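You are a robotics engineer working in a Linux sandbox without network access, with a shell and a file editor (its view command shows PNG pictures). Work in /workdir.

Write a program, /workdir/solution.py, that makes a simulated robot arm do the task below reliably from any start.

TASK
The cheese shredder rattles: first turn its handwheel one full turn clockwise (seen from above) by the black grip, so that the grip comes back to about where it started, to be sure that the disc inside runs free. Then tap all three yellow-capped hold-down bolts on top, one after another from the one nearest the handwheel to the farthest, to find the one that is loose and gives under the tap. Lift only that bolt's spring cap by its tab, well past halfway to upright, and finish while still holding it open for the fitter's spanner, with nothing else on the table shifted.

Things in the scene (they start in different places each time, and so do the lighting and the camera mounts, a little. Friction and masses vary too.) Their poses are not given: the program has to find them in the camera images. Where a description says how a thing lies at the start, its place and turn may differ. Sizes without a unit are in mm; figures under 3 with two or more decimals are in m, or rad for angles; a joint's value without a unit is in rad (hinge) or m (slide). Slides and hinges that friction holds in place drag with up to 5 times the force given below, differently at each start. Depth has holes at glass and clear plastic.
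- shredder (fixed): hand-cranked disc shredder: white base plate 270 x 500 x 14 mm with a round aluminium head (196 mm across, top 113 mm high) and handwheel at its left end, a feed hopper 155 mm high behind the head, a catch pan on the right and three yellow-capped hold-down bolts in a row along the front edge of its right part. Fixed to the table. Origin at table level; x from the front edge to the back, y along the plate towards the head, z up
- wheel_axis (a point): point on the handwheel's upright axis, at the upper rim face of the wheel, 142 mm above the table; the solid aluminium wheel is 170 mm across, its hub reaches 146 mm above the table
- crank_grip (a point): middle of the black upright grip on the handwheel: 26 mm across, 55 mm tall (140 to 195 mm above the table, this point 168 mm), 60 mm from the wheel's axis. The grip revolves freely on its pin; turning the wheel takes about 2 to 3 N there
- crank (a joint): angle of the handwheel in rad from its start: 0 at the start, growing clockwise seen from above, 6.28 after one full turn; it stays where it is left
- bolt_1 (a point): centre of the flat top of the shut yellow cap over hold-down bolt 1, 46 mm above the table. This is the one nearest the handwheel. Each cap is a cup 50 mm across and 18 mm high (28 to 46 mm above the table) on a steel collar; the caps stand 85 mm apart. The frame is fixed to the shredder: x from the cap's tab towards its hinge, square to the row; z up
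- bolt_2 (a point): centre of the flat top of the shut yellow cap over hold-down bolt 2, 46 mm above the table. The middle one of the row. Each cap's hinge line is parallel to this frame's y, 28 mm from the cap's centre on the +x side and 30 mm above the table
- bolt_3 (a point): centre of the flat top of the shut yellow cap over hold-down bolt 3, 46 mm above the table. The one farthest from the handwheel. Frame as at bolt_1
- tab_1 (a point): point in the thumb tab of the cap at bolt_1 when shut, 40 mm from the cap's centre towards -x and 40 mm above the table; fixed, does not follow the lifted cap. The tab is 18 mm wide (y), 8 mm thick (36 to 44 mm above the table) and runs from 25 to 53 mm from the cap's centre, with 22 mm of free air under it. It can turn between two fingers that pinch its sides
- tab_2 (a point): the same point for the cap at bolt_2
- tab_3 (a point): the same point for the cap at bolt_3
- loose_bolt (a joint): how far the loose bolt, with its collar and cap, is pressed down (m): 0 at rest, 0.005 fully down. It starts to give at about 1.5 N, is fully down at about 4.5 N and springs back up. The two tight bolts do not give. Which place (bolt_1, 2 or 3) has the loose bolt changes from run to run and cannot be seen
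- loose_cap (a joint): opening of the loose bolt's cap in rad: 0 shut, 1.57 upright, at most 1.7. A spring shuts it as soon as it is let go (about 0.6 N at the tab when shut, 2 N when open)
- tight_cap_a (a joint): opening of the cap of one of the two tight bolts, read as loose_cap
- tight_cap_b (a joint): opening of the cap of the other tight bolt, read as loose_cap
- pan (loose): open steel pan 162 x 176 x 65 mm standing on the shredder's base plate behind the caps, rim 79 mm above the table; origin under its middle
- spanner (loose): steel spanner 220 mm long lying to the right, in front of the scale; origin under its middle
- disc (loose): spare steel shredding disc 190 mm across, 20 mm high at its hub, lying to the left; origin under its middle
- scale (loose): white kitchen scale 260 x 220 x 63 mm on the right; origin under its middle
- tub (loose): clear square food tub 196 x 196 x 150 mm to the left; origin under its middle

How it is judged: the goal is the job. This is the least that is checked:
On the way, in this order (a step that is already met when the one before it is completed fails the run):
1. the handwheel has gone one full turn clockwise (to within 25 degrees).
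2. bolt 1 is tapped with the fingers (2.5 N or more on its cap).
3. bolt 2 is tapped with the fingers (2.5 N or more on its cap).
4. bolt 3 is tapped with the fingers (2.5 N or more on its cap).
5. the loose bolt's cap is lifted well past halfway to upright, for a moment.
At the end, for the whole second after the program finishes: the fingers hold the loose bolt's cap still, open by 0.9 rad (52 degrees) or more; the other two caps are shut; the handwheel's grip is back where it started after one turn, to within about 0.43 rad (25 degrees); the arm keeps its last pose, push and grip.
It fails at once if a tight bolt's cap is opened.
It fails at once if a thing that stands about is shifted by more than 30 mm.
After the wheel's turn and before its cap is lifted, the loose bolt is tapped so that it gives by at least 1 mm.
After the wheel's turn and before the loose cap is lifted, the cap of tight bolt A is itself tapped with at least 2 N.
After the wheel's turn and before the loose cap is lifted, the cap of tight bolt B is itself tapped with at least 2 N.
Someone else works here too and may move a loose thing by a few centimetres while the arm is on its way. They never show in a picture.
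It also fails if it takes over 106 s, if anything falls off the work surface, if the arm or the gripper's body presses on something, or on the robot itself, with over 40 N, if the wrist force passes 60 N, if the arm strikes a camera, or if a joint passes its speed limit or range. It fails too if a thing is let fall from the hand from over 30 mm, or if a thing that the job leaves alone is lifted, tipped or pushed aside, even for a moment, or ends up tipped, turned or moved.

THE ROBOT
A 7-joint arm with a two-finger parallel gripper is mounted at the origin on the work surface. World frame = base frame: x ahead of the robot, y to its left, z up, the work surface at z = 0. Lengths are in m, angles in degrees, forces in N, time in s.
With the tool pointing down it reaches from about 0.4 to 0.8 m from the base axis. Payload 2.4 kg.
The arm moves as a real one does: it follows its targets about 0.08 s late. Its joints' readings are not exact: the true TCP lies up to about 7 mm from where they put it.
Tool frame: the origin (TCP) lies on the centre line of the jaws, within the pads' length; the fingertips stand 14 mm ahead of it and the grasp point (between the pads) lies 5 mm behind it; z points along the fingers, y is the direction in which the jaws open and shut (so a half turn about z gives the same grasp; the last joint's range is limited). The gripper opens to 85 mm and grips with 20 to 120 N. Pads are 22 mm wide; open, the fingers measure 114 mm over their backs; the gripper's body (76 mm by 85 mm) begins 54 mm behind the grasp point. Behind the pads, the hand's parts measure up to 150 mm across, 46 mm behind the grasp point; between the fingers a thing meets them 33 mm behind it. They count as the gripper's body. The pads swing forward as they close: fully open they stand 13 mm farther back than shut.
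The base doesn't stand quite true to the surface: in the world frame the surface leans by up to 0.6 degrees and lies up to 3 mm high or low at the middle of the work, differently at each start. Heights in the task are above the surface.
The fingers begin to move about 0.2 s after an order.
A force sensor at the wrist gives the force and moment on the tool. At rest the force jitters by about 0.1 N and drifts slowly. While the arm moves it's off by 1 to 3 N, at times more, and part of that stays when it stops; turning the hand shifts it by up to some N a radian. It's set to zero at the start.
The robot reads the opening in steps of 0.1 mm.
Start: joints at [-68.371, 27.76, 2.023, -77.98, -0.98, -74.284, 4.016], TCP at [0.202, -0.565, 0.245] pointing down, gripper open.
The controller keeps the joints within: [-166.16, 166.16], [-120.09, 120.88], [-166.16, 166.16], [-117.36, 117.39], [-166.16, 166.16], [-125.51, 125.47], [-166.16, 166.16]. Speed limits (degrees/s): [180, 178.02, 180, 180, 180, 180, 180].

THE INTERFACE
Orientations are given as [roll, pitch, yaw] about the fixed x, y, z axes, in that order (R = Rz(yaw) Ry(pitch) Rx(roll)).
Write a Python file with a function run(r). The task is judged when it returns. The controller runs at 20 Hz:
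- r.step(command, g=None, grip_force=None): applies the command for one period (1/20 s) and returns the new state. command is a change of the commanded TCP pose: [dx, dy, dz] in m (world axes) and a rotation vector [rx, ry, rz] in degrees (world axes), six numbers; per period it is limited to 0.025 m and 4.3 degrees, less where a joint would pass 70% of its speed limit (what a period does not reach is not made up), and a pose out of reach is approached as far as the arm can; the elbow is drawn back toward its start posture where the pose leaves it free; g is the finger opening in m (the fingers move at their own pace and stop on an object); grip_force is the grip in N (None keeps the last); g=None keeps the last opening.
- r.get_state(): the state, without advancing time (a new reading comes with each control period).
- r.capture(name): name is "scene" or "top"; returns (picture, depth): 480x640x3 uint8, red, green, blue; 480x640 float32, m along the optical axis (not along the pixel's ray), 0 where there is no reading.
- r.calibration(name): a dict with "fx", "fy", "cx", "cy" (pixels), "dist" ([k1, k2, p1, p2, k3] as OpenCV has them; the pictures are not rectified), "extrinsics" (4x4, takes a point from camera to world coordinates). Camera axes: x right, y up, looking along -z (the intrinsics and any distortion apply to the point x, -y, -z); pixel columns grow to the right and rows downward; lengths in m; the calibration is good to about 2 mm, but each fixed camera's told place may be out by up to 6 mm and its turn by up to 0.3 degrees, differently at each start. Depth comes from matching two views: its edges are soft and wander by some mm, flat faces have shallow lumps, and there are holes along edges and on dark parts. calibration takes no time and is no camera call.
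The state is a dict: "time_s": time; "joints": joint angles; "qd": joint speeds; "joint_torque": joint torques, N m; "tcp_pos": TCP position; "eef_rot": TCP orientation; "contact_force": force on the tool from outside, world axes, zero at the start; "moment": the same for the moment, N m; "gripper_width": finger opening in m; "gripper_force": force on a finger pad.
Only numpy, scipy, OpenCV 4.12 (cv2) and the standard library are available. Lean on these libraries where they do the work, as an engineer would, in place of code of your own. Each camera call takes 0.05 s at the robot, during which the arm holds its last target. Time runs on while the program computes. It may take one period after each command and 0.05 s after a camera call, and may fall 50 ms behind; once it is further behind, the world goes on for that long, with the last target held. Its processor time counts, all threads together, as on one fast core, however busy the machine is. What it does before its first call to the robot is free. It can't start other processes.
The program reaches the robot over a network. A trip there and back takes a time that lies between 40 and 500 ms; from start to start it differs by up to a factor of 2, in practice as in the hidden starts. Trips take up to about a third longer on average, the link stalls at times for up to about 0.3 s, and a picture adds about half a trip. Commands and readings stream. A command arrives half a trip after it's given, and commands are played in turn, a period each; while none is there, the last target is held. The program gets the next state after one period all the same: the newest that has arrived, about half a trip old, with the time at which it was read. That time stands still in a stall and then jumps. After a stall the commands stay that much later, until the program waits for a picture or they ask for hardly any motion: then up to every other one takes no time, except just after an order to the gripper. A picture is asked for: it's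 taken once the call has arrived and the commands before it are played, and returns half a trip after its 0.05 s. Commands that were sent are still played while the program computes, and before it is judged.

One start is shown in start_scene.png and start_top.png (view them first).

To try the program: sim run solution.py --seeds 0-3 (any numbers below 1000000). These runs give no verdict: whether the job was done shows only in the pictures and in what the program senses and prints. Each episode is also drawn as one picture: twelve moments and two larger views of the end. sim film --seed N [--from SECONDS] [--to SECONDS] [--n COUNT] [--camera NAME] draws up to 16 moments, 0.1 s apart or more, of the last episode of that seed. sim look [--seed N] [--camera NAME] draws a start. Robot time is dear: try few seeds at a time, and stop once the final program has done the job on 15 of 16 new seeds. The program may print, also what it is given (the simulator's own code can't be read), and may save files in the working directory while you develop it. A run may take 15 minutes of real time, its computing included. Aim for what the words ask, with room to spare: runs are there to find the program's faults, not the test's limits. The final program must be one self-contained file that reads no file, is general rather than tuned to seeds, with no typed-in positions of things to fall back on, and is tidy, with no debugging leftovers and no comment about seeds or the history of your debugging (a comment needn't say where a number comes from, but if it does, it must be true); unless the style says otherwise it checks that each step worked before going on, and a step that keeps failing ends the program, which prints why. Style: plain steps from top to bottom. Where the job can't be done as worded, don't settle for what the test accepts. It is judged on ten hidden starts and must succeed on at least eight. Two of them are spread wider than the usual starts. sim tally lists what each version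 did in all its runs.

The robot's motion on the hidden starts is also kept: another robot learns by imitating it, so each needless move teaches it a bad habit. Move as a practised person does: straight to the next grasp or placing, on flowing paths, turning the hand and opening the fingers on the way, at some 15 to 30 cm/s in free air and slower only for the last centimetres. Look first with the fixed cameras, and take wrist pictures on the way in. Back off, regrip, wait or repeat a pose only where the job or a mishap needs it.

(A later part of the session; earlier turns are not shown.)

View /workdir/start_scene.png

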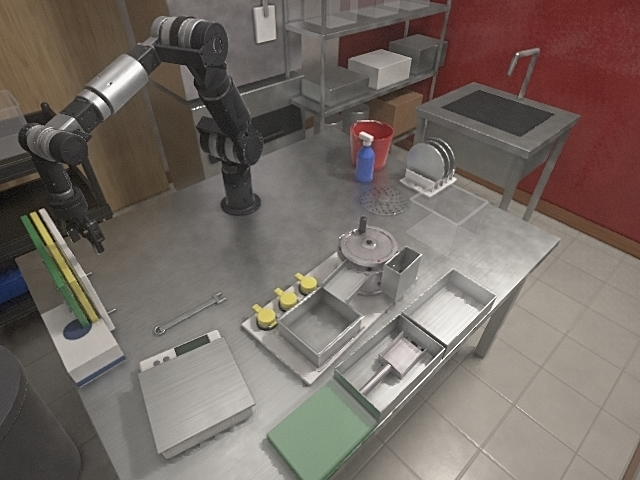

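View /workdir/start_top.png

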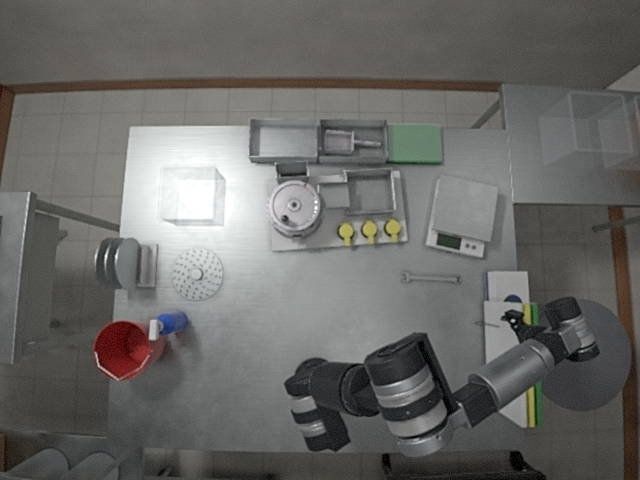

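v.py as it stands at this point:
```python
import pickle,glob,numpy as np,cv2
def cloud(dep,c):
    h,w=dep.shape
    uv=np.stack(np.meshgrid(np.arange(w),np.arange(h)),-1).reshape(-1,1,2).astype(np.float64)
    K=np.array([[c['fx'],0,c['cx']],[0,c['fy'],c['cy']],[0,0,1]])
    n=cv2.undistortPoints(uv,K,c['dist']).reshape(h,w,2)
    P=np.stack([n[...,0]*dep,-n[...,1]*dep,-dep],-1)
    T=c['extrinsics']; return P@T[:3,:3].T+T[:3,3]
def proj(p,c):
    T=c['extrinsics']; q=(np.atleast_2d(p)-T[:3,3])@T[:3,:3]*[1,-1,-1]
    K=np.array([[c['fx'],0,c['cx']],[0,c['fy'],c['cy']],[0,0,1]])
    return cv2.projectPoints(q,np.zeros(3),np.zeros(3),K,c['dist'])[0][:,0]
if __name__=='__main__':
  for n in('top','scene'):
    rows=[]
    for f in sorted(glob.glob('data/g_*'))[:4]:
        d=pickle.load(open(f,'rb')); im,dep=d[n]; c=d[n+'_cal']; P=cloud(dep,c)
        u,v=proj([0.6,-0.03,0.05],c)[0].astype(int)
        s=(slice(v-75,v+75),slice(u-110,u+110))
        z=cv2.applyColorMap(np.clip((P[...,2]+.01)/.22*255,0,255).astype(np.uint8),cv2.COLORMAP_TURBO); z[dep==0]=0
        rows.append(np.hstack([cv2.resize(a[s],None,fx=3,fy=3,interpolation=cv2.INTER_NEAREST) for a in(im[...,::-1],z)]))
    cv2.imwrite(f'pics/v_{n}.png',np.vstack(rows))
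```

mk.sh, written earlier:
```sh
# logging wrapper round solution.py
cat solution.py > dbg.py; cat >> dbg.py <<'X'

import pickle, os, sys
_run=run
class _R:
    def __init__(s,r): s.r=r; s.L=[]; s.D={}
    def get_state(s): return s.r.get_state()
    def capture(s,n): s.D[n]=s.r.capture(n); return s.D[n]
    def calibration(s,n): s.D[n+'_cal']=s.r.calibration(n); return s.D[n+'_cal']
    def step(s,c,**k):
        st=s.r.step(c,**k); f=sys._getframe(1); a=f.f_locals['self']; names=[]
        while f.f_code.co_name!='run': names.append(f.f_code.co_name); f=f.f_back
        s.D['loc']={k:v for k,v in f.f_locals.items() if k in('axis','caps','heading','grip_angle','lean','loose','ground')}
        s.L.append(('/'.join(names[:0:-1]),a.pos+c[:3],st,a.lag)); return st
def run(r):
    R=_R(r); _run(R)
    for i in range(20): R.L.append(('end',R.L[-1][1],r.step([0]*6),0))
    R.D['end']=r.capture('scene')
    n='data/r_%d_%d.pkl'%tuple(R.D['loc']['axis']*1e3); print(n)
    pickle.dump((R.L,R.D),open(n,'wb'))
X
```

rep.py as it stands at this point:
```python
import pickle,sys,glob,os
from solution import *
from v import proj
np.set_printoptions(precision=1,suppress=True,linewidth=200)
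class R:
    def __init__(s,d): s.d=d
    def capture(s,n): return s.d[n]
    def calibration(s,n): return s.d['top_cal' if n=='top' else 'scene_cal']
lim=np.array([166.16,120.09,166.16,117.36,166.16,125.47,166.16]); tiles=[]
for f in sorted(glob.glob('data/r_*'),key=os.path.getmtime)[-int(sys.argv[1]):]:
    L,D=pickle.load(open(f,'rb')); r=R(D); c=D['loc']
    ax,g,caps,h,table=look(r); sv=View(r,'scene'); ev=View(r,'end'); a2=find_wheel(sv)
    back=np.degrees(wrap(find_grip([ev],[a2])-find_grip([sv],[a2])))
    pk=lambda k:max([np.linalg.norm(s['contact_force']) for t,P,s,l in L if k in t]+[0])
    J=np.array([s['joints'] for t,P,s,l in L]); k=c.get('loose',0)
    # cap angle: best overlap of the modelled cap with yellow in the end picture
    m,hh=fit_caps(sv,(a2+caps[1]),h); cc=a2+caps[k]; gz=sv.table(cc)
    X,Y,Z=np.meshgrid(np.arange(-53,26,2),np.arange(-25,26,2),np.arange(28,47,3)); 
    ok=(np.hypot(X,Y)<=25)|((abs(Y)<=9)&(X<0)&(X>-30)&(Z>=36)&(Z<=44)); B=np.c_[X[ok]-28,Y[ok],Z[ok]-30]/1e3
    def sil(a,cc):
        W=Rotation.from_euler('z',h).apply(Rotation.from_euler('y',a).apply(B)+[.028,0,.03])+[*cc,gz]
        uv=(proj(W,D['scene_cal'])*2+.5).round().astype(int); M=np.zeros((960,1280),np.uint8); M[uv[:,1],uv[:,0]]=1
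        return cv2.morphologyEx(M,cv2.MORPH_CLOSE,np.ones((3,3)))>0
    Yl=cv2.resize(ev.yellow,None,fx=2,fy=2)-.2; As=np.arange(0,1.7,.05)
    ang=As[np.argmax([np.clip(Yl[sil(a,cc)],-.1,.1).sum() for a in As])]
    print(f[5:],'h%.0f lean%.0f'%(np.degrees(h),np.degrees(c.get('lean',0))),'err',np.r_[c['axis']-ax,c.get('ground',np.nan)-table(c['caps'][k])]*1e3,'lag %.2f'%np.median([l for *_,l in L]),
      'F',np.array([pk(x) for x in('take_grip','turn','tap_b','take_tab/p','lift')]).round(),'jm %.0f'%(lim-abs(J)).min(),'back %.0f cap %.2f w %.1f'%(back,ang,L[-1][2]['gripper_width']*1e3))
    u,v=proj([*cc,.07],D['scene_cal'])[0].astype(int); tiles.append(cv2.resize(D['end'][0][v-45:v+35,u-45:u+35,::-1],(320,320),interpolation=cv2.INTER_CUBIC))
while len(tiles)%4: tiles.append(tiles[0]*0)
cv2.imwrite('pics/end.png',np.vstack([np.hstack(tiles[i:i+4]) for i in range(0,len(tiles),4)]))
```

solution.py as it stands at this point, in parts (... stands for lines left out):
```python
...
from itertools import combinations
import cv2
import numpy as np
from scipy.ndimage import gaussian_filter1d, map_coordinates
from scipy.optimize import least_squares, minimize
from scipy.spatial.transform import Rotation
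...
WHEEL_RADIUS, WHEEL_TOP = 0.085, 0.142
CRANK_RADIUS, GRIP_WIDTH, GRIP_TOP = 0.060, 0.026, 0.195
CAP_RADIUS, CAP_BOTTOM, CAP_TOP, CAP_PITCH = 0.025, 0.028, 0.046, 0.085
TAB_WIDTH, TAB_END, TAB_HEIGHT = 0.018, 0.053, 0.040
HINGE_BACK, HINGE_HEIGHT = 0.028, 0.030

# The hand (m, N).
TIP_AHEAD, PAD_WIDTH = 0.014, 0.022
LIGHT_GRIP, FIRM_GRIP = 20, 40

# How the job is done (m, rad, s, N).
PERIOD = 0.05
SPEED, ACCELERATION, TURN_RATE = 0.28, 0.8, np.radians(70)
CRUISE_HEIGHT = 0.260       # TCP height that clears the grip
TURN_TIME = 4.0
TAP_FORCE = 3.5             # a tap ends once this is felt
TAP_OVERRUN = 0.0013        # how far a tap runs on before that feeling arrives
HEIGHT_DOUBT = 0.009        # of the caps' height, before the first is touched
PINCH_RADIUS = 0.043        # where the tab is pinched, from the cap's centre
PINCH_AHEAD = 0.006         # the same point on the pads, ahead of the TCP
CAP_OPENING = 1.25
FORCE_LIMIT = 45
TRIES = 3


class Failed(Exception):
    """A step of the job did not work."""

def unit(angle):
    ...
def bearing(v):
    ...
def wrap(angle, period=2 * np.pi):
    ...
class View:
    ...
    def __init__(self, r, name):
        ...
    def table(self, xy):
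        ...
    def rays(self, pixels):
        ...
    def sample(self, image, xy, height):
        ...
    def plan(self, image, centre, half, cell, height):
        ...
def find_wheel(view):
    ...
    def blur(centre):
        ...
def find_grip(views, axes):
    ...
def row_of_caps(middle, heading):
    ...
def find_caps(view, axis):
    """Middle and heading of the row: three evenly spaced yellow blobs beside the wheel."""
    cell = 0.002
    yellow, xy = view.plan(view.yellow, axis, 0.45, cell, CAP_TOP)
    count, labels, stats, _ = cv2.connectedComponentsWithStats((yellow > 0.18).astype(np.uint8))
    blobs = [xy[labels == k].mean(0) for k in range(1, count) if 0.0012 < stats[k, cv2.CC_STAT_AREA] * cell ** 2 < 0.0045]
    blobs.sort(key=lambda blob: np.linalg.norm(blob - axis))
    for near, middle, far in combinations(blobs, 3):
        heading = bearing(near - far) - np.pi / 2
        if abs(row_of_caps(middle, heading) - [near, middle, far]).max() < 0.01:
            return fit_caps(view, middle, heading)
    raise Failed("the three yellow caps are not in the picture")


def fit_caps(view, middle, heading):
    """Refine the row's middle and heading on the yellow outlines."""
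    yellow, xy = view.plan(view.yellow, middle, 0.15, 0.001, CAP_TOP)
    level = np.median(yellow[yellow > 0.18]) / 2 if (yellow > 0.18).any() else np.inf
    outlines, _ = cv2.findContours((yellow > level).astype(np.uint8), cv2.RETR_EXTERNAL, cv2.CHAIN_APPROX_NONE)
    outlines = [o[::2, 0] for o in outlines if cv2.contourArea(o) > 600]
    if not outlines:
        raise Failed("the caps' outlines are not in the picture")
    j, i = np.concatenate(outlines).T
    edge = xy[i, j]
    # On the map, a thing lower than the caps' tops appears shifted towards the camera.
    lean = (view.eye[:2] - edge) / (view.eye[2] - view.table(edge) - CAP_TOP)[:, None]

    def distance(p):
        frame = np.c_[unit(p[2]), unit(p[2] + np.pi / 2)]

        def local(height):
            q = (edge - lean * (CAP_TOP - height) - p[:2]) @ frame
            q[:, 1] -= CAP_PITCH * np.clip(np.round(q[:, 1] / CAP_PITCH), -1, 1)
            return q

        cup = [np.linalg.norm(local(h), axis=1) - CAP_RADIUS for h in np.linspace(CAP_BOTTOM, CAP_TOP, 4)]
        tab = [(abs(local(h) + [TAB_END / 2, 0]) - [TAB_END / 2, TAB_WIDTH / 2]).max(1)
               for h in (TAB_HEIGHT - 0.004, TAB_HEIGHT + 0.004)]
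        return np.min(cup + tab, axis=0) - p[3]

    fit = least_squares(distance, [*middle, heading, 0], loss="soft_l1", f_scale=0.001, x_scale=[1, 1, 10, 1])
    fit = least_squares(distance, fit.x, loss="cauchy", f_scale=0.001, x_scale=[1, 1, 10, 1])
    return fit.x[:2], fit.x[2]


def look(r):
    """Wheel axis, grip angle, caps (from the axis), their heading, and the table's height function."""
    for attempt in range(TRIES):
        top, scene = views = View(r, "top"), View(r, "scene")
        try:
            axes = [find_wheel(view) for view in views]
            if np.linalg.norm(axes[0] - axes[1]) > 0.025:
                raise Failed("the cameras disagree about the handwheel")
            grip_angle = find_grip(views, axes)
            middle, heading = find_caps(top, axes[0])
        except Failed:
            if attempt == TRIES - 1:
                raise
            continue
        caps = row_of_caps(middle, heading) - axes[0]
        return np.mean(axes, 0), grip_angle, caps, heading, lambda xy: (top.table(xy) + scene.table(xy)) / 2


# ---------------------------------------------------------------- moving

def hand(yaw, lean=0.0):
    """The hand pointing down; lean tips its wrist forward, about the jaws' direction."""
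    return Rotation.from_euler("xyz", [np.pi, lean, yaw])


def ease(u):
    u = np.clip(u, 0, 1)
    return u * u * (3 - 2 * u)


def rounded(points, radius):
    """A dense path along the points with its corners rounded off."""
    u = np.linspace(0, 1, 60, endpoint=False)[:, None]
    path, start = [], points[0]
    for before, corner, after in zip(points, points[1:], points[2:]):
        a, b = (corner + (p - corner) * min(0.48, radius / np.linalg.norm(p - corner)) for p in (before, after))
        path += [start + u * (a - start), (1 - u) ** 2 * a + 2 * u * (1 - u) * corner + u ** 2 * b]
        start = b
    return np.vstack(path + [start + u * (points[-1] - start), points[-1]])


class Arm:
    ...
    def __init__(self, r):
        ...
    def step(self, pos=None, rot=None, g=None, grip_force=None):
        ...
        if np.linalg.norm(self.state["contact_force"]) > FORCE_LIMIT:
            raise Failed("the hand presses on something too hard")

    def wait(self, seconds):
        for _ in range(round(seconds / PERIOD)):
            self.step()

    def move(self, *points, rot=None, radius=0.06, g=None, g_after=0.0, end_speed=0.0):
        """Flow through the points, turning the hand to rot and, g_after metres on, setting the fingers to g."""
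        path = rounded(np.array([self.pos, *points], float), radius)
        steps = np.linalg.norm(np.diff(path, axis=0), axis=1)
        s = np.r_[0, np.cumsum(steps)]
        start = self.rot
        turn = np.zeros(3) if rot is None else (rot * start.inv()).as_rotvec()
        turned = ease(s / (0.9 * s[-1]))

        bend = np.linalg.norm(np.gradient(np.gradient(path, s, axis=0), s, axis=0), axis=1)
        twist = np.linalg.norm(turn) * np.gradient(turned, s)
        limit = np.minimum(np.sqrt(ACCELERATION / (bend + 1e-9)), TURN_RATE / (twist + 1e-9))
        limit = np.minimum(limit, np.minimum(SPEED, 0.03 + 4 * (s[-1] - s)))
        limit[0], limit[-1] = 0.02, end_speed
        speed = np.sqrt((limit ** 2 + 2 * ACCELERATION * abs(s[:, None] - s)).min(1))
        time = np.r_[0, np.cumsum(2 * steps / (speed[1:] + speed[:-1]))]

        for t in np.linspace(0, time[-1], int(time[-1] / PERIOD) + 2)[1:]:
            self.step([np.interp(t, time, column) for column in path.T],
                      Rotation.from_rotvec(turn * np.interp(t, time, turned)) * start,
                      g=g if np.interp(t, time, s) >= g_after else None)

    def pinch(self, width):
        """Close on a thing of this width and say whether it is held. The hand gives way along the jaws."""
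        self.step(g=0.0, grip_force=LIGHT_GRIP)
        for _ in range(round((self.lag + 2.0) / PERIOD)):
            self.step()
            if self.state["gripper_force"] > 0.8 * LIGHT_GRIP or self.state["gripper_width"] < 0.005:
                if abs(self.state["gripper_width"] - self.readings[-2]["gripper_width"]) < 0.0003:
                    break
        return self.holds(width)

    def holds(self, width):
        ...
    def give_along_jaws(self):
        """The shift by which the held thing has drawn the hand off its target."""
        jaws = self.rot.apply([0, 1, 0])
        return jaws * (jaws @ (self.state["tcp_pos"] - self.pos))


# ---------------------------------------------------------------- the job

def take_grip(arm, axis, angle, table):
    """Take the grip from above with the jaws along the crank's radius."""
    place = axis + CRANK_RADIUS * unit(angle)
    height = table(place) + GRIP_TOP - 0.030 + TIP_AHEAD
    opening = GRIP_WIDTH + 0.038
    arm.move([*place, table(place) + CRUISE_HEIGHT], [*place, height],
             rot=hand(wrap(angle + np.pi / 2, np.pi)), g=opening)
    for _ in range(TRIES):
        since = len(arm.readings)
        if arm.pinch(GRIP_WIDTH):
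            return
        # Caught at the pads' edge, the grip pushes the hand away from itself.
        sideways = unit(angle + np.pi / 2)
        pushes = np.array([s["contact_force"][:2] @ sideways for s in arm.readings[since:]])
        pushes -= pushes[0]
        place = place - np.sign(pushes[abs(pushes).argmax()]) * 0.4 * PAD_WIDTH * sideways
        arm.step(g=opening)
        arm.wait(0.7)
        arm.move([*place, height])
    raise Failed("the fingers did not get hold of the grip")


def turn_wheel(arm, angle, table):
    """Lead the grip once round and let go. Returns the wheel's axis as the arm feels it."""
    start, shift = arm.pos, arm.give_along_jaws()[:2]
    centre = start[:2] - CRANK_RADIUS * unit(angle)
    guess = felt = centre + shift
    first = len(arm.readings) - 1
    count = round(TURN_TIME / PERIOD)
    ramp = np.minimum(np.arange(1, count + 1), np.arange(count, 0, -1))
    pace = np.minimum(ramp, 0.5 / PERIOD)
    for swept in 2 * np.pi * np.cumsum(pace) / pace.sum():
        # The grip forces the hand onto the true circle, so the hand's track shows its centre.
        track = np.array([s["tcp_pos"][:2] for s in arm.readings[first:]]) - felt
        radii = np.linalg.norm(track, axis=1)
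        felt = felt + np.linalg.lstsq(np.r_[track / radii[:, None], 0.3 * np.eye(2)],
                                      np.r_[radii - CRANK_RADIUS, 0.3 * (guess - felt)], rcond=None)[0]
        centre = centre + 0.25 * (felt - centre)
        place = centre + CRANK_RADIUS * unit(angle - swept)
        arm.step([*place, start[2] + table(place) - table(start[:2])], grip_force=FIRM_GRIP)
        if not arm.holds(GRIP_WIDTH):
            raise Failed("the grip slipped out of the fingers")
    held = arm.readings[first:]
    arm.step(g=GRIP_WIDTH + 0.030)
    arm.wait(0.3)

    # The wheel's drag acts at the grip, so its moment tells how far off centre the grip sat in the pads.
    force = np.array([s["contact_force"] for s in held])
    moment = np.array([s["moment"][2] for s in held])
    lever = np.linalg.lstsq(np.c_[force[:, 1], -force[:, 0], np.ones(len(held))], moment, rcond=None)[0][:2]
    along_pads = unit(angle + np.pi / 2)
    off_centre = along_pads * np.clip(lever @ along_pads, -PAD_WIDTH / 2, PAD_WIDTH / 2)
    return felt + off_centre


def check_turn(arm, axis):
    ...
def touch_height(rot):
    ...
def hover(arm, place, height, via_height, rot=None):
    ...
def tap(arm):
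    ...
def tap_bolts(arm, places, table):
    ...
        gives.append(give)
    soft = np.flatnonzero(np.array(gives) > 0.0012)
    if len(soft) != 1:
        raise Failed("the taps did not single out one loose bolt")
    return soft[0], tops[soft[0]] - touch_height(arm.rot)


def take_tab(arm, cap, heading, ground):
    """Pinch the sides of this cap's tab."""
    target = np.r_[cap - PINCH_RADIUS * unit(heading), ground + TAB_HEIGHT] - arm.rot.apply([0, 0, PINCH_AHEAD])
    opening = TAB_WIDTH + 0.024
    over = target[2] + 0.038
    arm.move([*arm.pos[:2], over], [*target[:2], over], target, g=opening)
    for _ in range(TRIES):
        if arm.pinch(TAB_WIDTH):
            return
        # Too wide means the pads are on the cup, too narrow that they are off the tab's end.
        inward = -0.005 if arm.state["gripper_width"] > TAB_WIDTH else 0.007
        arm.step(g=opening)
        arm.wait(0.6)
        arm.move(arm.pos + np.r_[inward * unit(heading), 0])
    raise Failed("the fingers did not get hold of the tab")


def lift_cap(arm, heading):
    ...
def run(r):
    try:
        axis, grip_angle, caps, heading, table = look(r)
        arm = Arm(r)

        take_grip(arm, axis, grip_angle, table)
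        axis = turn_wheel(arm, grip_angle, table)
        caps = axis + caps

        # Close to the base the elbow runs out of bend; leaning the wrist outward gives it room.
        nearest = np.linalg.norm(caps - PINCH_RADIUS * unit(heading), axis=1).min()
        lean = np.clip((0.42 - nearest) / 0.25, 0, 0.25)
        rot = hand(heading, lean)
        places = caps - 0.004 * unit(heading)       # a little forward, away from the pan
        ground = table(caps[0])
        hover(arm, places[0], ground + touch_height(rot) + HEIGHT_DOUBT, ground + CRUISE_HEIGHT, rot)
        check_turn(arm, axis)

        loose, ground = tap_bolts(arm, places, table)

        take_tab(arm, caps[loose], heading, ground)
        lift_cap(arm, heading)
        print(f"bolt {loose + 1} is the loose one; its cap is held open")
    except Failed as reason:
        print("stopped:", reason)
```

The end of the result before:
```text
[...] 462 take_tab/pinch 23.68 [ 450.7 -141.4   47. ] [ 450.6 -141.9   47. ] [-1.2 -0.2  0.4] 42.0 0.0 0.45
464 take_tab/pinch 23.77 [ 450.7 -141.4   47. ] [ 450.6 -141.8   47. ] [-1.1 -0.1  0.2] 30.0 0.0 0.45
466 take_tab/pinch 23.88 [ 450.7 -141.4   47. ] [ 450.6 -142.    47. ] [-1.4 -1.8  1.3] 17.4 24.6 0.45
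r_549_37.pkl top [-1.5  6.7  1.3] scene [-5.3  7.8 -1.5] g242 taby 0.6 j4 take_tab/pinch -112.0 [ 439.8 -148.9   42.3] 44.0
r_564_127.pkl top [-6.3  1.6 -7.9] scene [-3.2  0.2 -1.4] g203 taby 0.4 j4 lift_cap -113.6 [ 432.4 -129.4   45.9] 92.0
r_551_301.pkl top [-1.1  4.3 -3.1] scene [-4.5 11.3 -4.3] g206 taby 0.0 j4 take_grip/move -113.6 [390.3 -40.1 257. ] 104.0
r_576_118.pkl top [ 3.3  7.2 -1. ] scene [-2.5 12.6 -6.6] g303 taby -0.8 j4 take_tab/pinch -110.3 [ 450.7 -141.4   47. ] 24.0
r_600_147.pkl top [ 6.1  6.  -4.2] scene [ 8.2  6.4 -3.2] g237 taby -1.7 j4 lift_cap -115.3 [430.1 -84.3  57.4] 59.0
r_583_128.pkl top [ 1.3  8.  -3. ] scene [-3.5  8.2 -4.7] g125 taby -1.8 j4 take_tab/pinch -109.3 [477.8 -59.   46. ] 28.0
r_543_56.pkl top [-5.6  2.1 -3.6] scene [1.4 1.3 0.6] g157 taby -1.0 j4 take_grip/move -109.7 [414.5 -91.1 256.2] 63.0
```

```bash
cd /workdir; python3 - <<'E'
s=open('solution.py').read()
def rep(a,b):
    global s
    assert s.count(a)==1,a
    s=s.replace(a,b)
rep("LIGHT_GRIP, FIRM_GRIP = 20, 40\n","""LIGHT_GRIP, FIRM_GRIP = 20, 40
CLOSING_SPEED = 0.045
# Hand-eye calibration: this arm's readings at a thing, less the cameras' place for it, on average.
ARM_OFFSET = np.array([0.0, 0.005, -0.002])
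""")
rep("FORCE_LIMIT = 45","FORCE_LIMIT = 52")
rep("CAP_OPENING = 1.25","CAP_OPENING = 1.3")
rep("HEIGHT_DOUBT = 0.009","HEIGHT_DOUBT = 0.008")
rep("TURN_TIME = 4.0\n","TURN_TIME = 4.0\nTURN_LEAD = 0.05            # the hand trails its target by about this angle under the wheel's drag\n")
rep('''        return np.mean(axes, 0), grip_angle, caps, heading, lambda xy: (top.table(xy) + scene.table(xy)) / 2
''','''        axis = np.mean(axes, 0) + ARM_OFFSET[:2]
        return axis, grip_angle, caps, heading, lambda xy: (top.table(xy) + scene.table(xy)) / 2 + ARM_OFFSET[2]
''')
rep('''def ease(u):''','''def hand_at(place, heading):
    """The hand square to the caps. Near the base it leans, or the elbow would run out of bend."""
    return hand(heading, np.clip((0.465 - np.linalg.norm(place)) / 0.3, 0, 0.3))


def ease(u):''')
rep('''def rounded(points, radius):''','''def rounded(points, radii):''')
rep('''    for before, corner, after in zip(points, points[1:], points[2:]):''','''    for before, corner, after, radius in zip(points, points[1:], points[2:], radii):''')
rep("rot=None, radius=0.06,","rot=None, radii=(0.06, 0.06),")
rep("float), radius)","float), radii)")
a=s.index('        self.step(g=0.0, grip_force=LIGHT_GRIP)'); b=s.index('    def holds')
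s=s[:a]+'''        jaws = self.rot.apply([0, 1, 0])
        free_force = self.state["contact_force"]
        for k in range(1, round((self.lag + 2.5) / PERIOD)):
            state, pos = self.state, self.pos
            if state["gripper_force"] > 0.5:
                side = np.sign(jaws @ (state["contact_force"] - free_force))
                gap = max(state["gripper_width"] - width, 0) / 2
                pos = pos + 0.3 * jaws * (jaws @ (state["tcp_pos"] - pos) + side * gap)
            g = opening - k * PERIOD * CLOSING_SPEED
            self.step(pos, g=g if g > width - 0.002 else 0.0, grip_force=LIGHT_GRIP)
            still = abs(self.state["gripper_width"] - self.readings[-2]["gripper_width"]) < 0.0003
            if still and (self.state["gripper_force"] > 0.8 * LIGHT_GRIP or self.state["gripper_width"] < 0.005):
                break
        return self.holds(width)

'''+s[b:]
rep("def pinch(self, width):","def pinch(self, opening, width):")
rep('"""Close on a thing of this width and say whether it is held. The hand gives way along the jaws."""','"""Close on a thing of this width, centring the hand on it along the jaws. Says whether it is held."""')
rep("arm.pinch(GRIP_WIDTH)","arm.pinch(opening, GRIP_WIDTH)")
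rep("arm.pinch(TAB_WIDTH)","arm.pinch(opening, TAB_WIDTH)")
rep('''    arm.move([*place, table(place) + CRUISE_HEIGHT], [*place, height],
             rot=hand(wrap(angle + np.pi / 2, np.pi)), g=opening)
''','''    cruise = table(place) + CRUISE_HEIGHT
    midway = (arm.pos[:2] + place) / 2
    midway *= max(1.01, 0.52 / np.linalg.norm(midway))      # bow the path out, away from the base
    arm.move([*midway, cruise], [*place, cruise], [*place, height], radii=(0.3, 0.06),
             rot=hand(wrap(angle + np.pi / 2, np.pi)), g=opening)
''')
rep('''        place = place - np.sign(pushes[abs(pushes).argmax()]) * 0.4 * PAD_WIDTH * sideways
        arm.step(g=opening)
        arm.wait(0.7)
        arm.move([*place, height])
''','''        towards_grip = -np.sign(pushes[abs(pushes).argmax()]) * sideways
        arm.step(g=opening)
        arm.wait(0.7)
        arm.move(arm.pos + np.r_[0.5 * PAD_WIDTH * towards_grip, 0])
''')
rep("for swept in 2 * np.pi * np.cumsum(pace) / pace.sum():","for swept in (2 * np.pi + TURN_LEAD) * np.cumsum(pace) / pace.sum():")
rep("place = centre + CRANK_RADIUS * unit(angle - swept)","place = centre + CRANK_RADIUS * unit(bearing(start[:2] + shift - centre) - swept)")
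rep('''def take_tab(arm, cap, heading, ground):
    """Pinch the sides of this cap's tab."""
    target = np.r_[cap - PINCH_RADIUS * unit(heading), ground + TAB_HEIGHT] - arm.rot.apply([0, 0, PINCH_AHEAD])
''','''def take_tab(arm, cap, heading, ground):
    """Pinch the sides of this cap's tab."""
    place = cap - PINCH_RADIUS * unit(heading)
    rot = hand_at(place, heading)
    target = np.r_[place, ground + TAB_HEIGHT] - rot.apply([0, 0, PINCH_AHEAD])
''')
rep("target, g=opening)","target, rot=rot, g=opening)")
a=s.index("        # Close to the base the elbow"); b=s.index("        ground = table(caps[0])")
s=s[:a]+'''        places = caps - 0.004 * unit(heading)       # a little forward, away from the pan
        rot = hand_at(min(places, key=np.linalg.norm), heading)
'''+s[b:]
open('solution.py','w').write(s)
s=open('rep.py').read()
rep("-.1,.1)","-.015,.1)")
rep("np.degrees(c.get('lean',0))","np.degrees(np.arccos(-Rotation.from_euler('xyz',L[-1][2]['eef_rot'],degrees=True).as_matrix()[2,2]))")
rep("m,hh=fit_caps(sv,(a2+caps[1]),h); ","")
open('rep.py','w').write(s)
E
sh mk.sh; sim run dbg.py --seeds 8,10-14 | grep -v drawn; python3 rep.py 6
```

View /workdir/pics/end.png

```text
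seed 8: ran (27.93 s, 0.13 s of it while the program computed)
  peaks (forces smoothed over 0.04 s; joint_speed as a share of its limit): {'wrist_N': 28.24, 'joint_speed': 0.21}
  printed:
    handwheel turned by 363 degrees
    bolt 1 gives 3.3 mm
    bolt 2 gives 0.1 mm
    bolt 3 gives 0.2 mm
    bolt 1 is the loose one; its cap is held open
    data/r_561_165.pkl
seed 10: ran (28.61 s, 0.17 s of it while the program computed)
  peaks (forces smoothed over 0.04 s; joint_speed as a share of its limit): {'wrist_N': 15.55, 'joint_speed': 0.21}
  printed:
    handwheel turned by 362 degrees
    bolt 1 gives 3.6 mm
    bolt 2 gives 0.1 mm
    bolt 3 gives 0.2 mm
    bolt 1 is the loose one; its cap is held open
    data/r_571_125.pkl
seed 11: ran (27.86 s, 0.21 s of it while the program computed)
  peaks (forces smoothed over 0.04 s; joint_speed as a share of its limit): {'wrist_N': 16.73, 'joint_speed': 0.44}
  printed:
    handwheel turned by 359 degrees
    bolt 1 gives 0.0 mm
    bolt 2 gives 0.0 mm
    bolt 3 gives 3.3 mm
    bolt 3 is the loose one; its cap is held open
    data/r_576_66.pkl
seed 12: ran (27.22 s, 0.2 s of it while the program computed)
  peaks (forces smoothed over 0.04 s; joint_speed as a share of its limit): {'wrist_N': 15.16, 'joint_speed': 0.44}
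  printed:
    handwheel turned by 359 degrees
    bolt 1 gives 3.4 mm
    bolt 2 gives 0.1 mm
    bolt 3 gives 0.1 mm
    bolt 1 is the loose one; its cap is held open
    data/r_591_263.pkl
seed 13: ran (28.91 s, 0.12 s of it while the program computed)
  peaks (forces smoothed over 0.04 s; joint_speed as a share of its limit): {'wrist_N': 20.42, 'joint_speed': 0.33}
  printed:
    handwheel turned by 360 degrees
    bolt 1 gives 0.2 mm
    bolt 2 gives 3.4 mm
    bolt 3 gives 0.2 mm
    bolt 2 is the loose one; its cap is held open
    data/r_584_144.pkl
seed 14: ran (27.64 s, 0.13 s of it while the program computed)
  peaks (forces smoothed over 0.04 s; joint_speed as a share of its limit): {'wrist_N': 12.76, 'joint_speed': 0.21}
  printed:
    handwheel turned by 361 degrees
    bolt 1 gives 3.4 mm
    bolt 2 gives 0.1 mm
    bolt 3 gives 0.1 mm
    bolt 1 is the loose one; its cap is held open
    data/r_594_27.pkl
6 run
r_591_263.pkl h1 lean0 err [-4.7  4.2  1.3] lag 0.40 F [ 5. 15. 13.  6.  6.] jm 7 back 1 cap 1.30 w 17.4
r_561_165.pkl h2 lean5 err [-6.2  6.2  2.7] lag 0.48 F [25. 20. 15. 13. 11.] jm 6 back -3 cap 1.20 w 17.4
r_571_125.pkl h-3 lean5 err [-1.3 -1.6  2.6] lag 0.45 F [ 6. 12. 13. 10.  9.] jm 6 back -2 cap 1.65 w 17.4
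r_576_66.pkl h-6 lean0 err [ 7.7  1.6 -0.7] lag 0.47 F [14. 17. 15.  9.  8.] jm 9 back 1 cap 0.90 w 17.4
r_594_27.pkl h1 lean0 err [ 1.5 -0.6 -1.7] lag 0.30 F [ 5. 13. 13.  9.  9.] jm 10 back -1 cap 1.05 w 17.4
r_584_144.pkl h-6 lean5 err [-4.1 -2.   1.3] lag 0.44 F [23. 16. 15.  6.  8.] jm 7 back 1 cap 1.10 w 17.4
```

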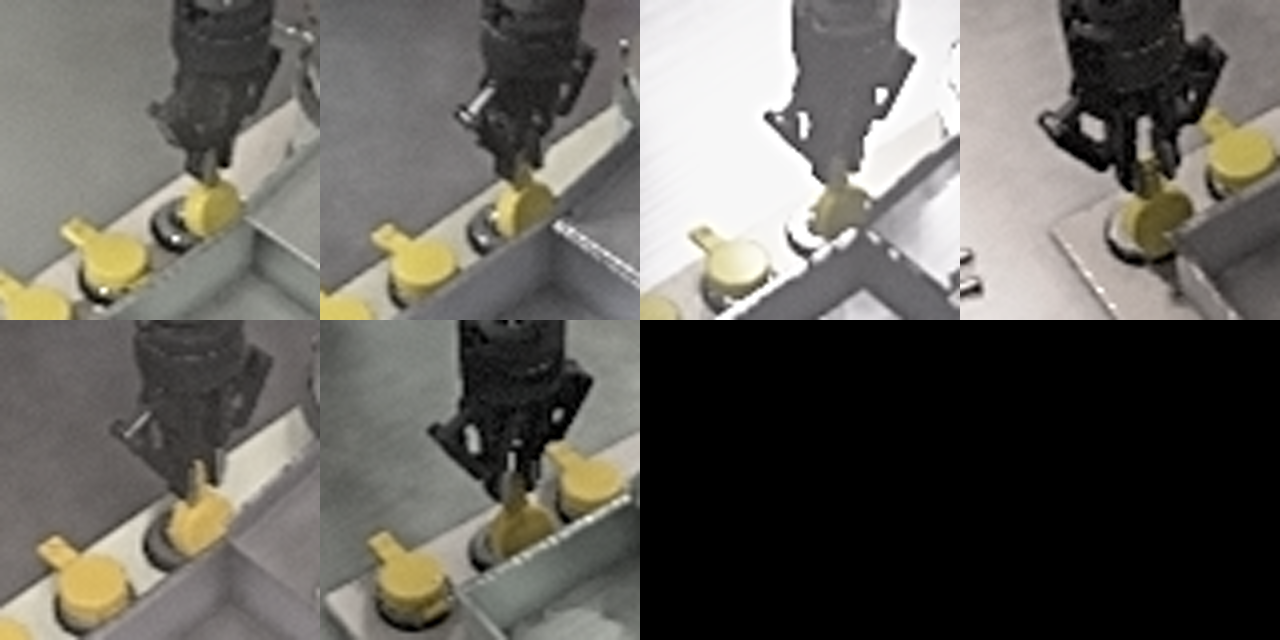

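```bash
cd /workdir; python3 - <<'E'
s=open('rep.py').read()
a=s.index("    X,Y,Z=");b=s.index("    print(f[5:]")
s=s[:a]+'''    from v import cloud
    Pw=cloud(D['end'][1],D['scene_cal']); Ym=cv2.erode((ev.yellow>.15).astype(np.uint8),np.ones((3,3)))>0
    q=Rotation.from_euler('z',-h).apply(Pw[Ym&(D['end'][1]>0)]-[*cc,gz])-[.028,0,.03]; q=q[(abs(q[:,1])<.02)&(np.hypot(q[:,0],q[:,2])<.07)&(np.hypot(q[:,0],q[:,2])>.025)]
    ang=np.median(np.arctan2(q[:,2],-q[:,0])-np.arcsin(.016/np.hypot(q[:,0],q[:,2]))) if len(q) else np.nan
'''+s[b:]
open('rep.py','w').write(s)
E
python3 rep.py 14 | sed 's/h.*back/ back/'
cat > t2.py <<'E'
import pickle,glob
from solution import *
np.set_printoptions(precision=1,suppress=True,linewidth=200)
class R:
    def __init__(s,d,g): s.d=d; s.g=g
    def capture(s,n): return np.clip(s.d[n][0]*s.g,0,255).astype(np.uint8),s.d[n][1]
    def calibration(s,n): return s.d[n+'_cal']
for f in sorted(glob.glob('data/r_*')):
    L,D=pickle.load(open(f,'rb')); b=look(R(D,1.)); h=b[3]; t=View(R(D,1.),'top'); sc=View(R(D,1.),'scene'); a=find_wheel(t)
    o=[f[7:-4],str(-b[2][1]@np.c_[unit(h),unit(h+np.pi/2)]*1e3),'dis',str((find_wheel(sc)-a)*1e3),'Y%.2f'%t.sample(t.yellow,a+b[2],.046).min(),'W%.0f'%t.sample(t.grey,a+[[.03,0]],.14)[0]]
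    for g in(.5,1.35,1.7):
        try: x=look(R(D,g)); o.append('| %.1f %.0f %.1f'%(np.linalg.norm(x[0]-b[0])*1e3,np.degrees(wrap(x[1]-b[1])),abs(x[2]-b[2]).max()*1e3))
        except Failed as e: o.append('| '+str(e)[:22])
    print(*o)
E
python3 t2.py
```

```text
r_549_37.pkl  back 2 cap 0.97 w 17.3
r_564_127.pkl  back 9 cap 1.06 w 17.3
r_551_301.pkl  back 4 cap 1.01 w 17.4
r_576_118.pkl  back 9 cap 1.09 w 17.3
r_600_147.pkl  back 5 cap 1.14 w 17.3
r_583_128.pkl  back 4 cap 1.05 w 17.4
r_568_153.pkl  back 9 cap -0.09 w 25.3
r_543_56.pkl  back 2 cap 1.10 w 17.3
r_591_263.pkl  back 1 cap 1.13 w 17.4
r_561_165.pkl  back -3 cap 1.11 w 17.4
r_571_125.pkl  back -2 cap 1.12 w 17.4
r_576_66.pkl  back 1 cap 1.10 w 17.4
r_594_27.pkl  back -1 cap 1.01 w 17.4
r_584_144.pkl  back 1 cap 1.15 w 17.4
543_56 [ 83.4 259.8] dis [-7.   0.8] Y0.33 W150 | 0.2 0 0.4 | 4.7 -1 0.5 | 5.7 0 1.4
549_37 [ 85.7 259.5] dis [ 3.8 -1.1] Y0.34 W183 | 0.1 0 0.2 | 0.2 0 0.2 | 0.6 0 0.4
551_301 [ 82.8 259.8] dis [ 3.4 -7. ] Y0.35 W164 | 0.2 -1 0.4 | 0.3 -1 0.1 | 0.5 -2 1.5
561_165 [ 83.6 257.8] dis [ 8.3 -4. ] Y0.38 W173 | 0.6 1 0.4 | 0.1 0 0.2 | 0.1 1 0.4
564_127 [ 84.2 259.4] dis [-3.1  1.4] Y0.37 W154 | 0.1 0 0.4 | 0.1 0 0.4 | 0.8 -1 1.3
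568_153 [ 83.6 257.8] dis [ 8.3 -4. ] Y0.38 W173 | 0.6 1 0.4 | 0.1 0 0.2 | 0.1 1 0.4
571_125 [ 84.4 258. ] dis [2.5 7.2] Y0.37 W145 | 0.1 0 0.2 | 0.2 0 0.3 | 1.1 1 1.2
576_118 [ 83.9 259.4] dis [ 5.8 -5.5] Y0.30 W158 | 0.2 0 0.3 | 0.2 -1 0.6 | 0.7 -1 1.4
576_66 [ 81.9 256.6] dis [ 2.3 -2.7] Y0.40 W154 | 5.1 0 0.2 | 0.1 0 0.4 | the three yellow caps 
583_128 [ 87.2 255.9] dis [ 4.8 -0.2] Y0.34 W248 | 0.1 0 0.1 | 0.4 0 0.8 | 0.7 -1 0.6
584_144 [ 85.8 260.5] dis [-3.1 -3.5] Y0.33 W166 | 0.1 0 0.3 | 0.2 0 0.1 | 0.2 0 0.5
591_263 [ 84.2 258.2] dis [  5.9 -13.8] Y0.38 W195 | 0.1 0 0.2 | 0.1 0 0.3 | 0.5 0 1.2
594_27 [ 80.4 257.4] dis [ 4.2 -6.6] Y0.30 W185 | 0.1 0 0.1 | 0.6 0 0.2 | 1.0 -1 2.7
600_147 [ 86.  257.1] dis [-2.1 -0.4] Y0.33 W197 | 0.1 -1 0.5 | 0.5 -1 1.2 | the three yellow caps
```

```bash
cd /workdir; cat > ov.py <<'E'
import pickle,sys
from solution import *
from v import proj
class R:
    def __init__(s,d): s.d=d
    def capture(s,n): return s.d[n]
    def calibration(s,n): return s.d['top_cal' if n=='top' else 'scene_cal']
T=[]
for f in sys.argv[1:]:
    L,D=pickle.load(open(f'data/r_{f}.pkl','rb')); r=R(D); k=D['loc']['loose']
    ax,g,caps,h,table=look(r); sv=View(r,'scene'); cc=find_wheel(sv)+caps[k]; gz=sv.table(cc)
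    t=np.linspace(-2.77,2.77,40); B=np.r_[np.c_[25*np.cos(t),25*np.sin(t),t*0+46],[[-25,9,44],[-53,9,44],[-53,-9,44],[-25,-9,44]]]/1e3-[.028,0,.03]
    u,v=proj([*cc,.065],D['scene_cal'])[0].astype(int); row=[]
    for im,As in((D['scene'][0],[0]),(D['end'][0],[1.0]),(D['end'][0],[1.3])):
        I=cv2.resize(im[v-24:v+24,u-24:u+24,::-1],None,fx=10,fy=10,interpolation=cv2.INTER_CUBIC)
        for a in As:
            W=Rotation.from_euler('z',h).apply(Rotation.from_euler('y',a).apply(B)+[.028,0,.03])+[*cc,gz]
            cv2.polylines(I,[((proj(W,D['scene_cal'])-[u-24,v-24]+.5)*10).astype(np.int32)],True,(255,0,0),1); cv2.putText(I,str(a),(5,25),0,.9,(0,0,255),2)
        row.append(I)
    T.append(np.hstack(row))
cv2.imwrite('pics/ov.png',np.vstack(T))
E
python3 ov.py 576_66 594_27 591_263
```

View /workdir/pics/ov.png

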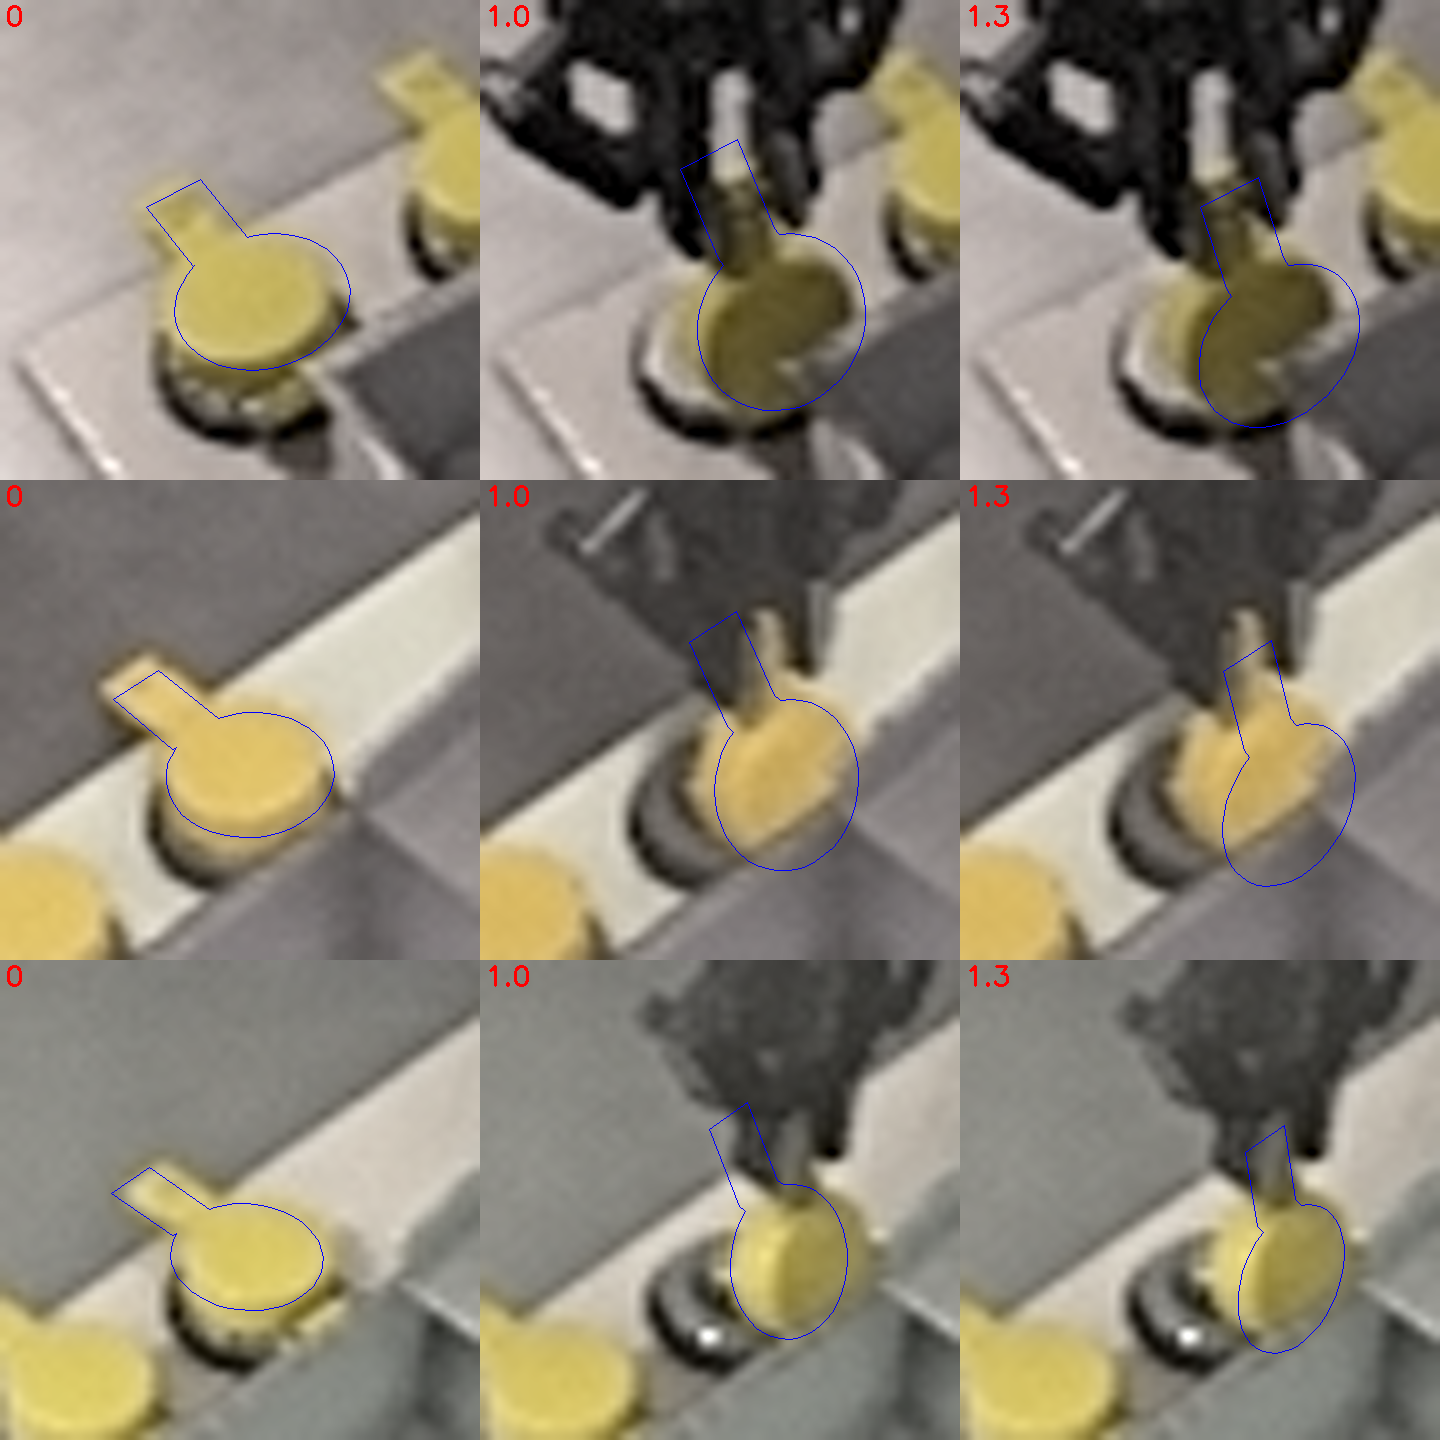

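```bash
cd /workdir; python3 - <<'E'
s=open('solution.py').read()
def rep(a,b):
    global s
    assert s.count(a)==1,a
    s=s.replace(a,b)
a=s.index("    count, labels, stats"); b=s.index('    raise Failed("the three yellow')
s=s[:a]+'''    for level in (0.18, 0.09):      # glare washes the yellow out
        count, labels, stats, _ = cv2.connectedComponentsWithStats((yellow > level).astype(np.uint8))
        areas = stats[:, cv2.CC_STAT_AREA] * cell ** 2
        blobs = [xy[labels == k].mean(0) for k in range(1, count) if 0.0012 < areas[k] < 0.0045]
        blobs.sort(key=lambda blob: np.linalg.norm(blob - axis))
        for near, middle, far in combinations(blobs, 3):
            heading = bearing(near - far) - np.pi / 2
            if abs(row_of_caps(middle, heading) - [near, middle, far]).max() < 0.01:
                return fit_caps(view, middle, heading, level)
'''+s[b:]
rep("def fit_caps(view, middle, heading):","def fit_caps(view, middle, heading, level):")
rep("    level = np.median(yellow[yellow > 0.18]) / 2 if (yellow > 0.18).any() else np.inf\n    outlines, _ = cv2.findContours((yellow > level).astype(np.uint8),",
"    mask = yellow > np.median(yellow[yellow > level]) / 2\n    outlines, _ = cv2.findContours(mask.astype(np.uint8),")
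open('solution.py','w').write(s)
E
python3 t2.py | cut -d'|' -f2-; sh mk.sh
sed 's/^        arm = Arm(r)/        arm = Arm(r); axis = axis + 0.014*unit(grip_angle+np.pi\/2)/; s/(0.465 - np/(0.6 - np/' dbg.py > f1.py
sed 's/^        arm = Arm(r)/        arm = Arm(r); axis = axis - 0.021*unit(grip_angle+np.pi\/2)/; s/take_tab(arm, caps\[loose\],/take_tab(arm, caps[loose]+0.011*unit(heading),/' dbg.py > f2.py
sed 's/^        arm = Arm(r)/        arm = Arm(r); axis = axis + 0.013*unit(grip_angle)/; s/take_tab(arm, caps\[loose\],/take_tab(arm, caps[loose]-0.011*unit(heading),/' dbg.py > f3.py
for f in f1 f2 f3; do sim run $f.py --seeds 14 | grep -v drawn; python3 rep.py 1; cp $(ls -t data/r_* | head -1) data/$f.pkl; cp pics/end.png pics/$f.png; done
python3 -c "
import cv2,numpy as np
cv2.imwrite('pics/end.png',np.hstack([cv2.imread(f'pics/f{i}.png')[:,:320] for i in (1,2,3)]))"
```

View /workdir/pics/end.png

```text
 0.2 0 0.4 | 4.7 -1 0.5 | 5.7 0 1.4
 0.1 0 0.2 | 0.2 0 0.2 | 0.6 0 0.4
 0.2 -1 0.4 | 0.3 -1 0.1 | 0.5 -2 1.5
 0.6 1 0.4 | 0.1 0 0.2 | 0.1 1 0.4
 0.1 0 0.4 | 0.1 0 0.4 | 0.8 -1 1.3
 0.6 1 0.4 | 0.1 0 0.2 | 0.1 1 0.4
 0.1 0 0.2 | 0.2 0 0.3 | 1.1 1 1.2
 0.2 0 0.3 | 0.2 -1 0.6 | 0.7 -1 1.4
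 5.1 0 0.2 | 0.1 0 0.4 | 0.4 0 5.4
 0.1 0 0.1 | 0.4 0 0.8 | 0.7 -1 0.6
 0.1 0 0.3 | 0.2 0 0.1 | 0.2 0 0.5
 0.1 0 0.2 | 0.1 0 0.3 | 0.5 0 1.2
 0.1 0 0.1 | 0.6 0 0.2 | 1.0 -1 2.7
 0.1 -1 0.5 | 0.5 -1 1.2 | 0.5 1 0.7
seed 14: ran (8.12 s, 0.13 s of it while the program computed)
  peaks (forces smoothed over 0.04 s; joint_speed as a share of its limit): {'wrist_N': 6.68, 'joint_speed': 0.14}
  printed:
    stopped: the grip slipped out of the fingers
    data/r_579_30.pkl
1 run
r_579_30.pkl h1 lean0 err [-13.8   2.2   nan] lag 0.25 F [2. 3. 0. 0. 0.] jm 22 back 30 cap -0.06 w 22.2
seed 14: ran (30.33 s, 0.13 s of it while the program computed)
  peaks (forces smoothed over 0.04 s; joint_speed as a share of its limit): {'wrist_N': 20.61, 'joint_speed': 0.21}
  printed:
    handwheel turned by 362 degrees
    bolt 1 gives 3.4 mm
    bolt 2 gives 0.0 mm
    bolt 3 gives 0.0 mm
    bolt 1 is the loose one; its cap is held open
    data/r_594_27.pkl
1 run
r_594_27.pkl h1 lean0 err [ 1.7 -0.7 -1.7] lag 0.30 F [ 8. 12. 12. 13. 21.] jm 12 back 2 cap 1.16 w 17.4
seed 14: ran (27.93 s, 0.13 s of it while the program computed)
  peaks (forces smoothed over 0.04 s; joint_speed as a share of its limit): {'wrist_N': 15.7, 'joint_speed': 0.21}
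  printed:
    handwheel turned by 361 degrees
    bolt 1 gives 3.4 mm
    bolt 2 gives 0.1 mm
    bolt 3 gives 0.2 mm
    bolt 1 is the loose one; its cap is held open
    data/r_594_27.pkl
1 run
r_594_27.pkl h1 lean0 err [ 1.3 -0.6 -1.7] lag 0.30 F [13. 11. 12.  9.  8.] jm 9 back -1 cap 0.93 w 17.2
```

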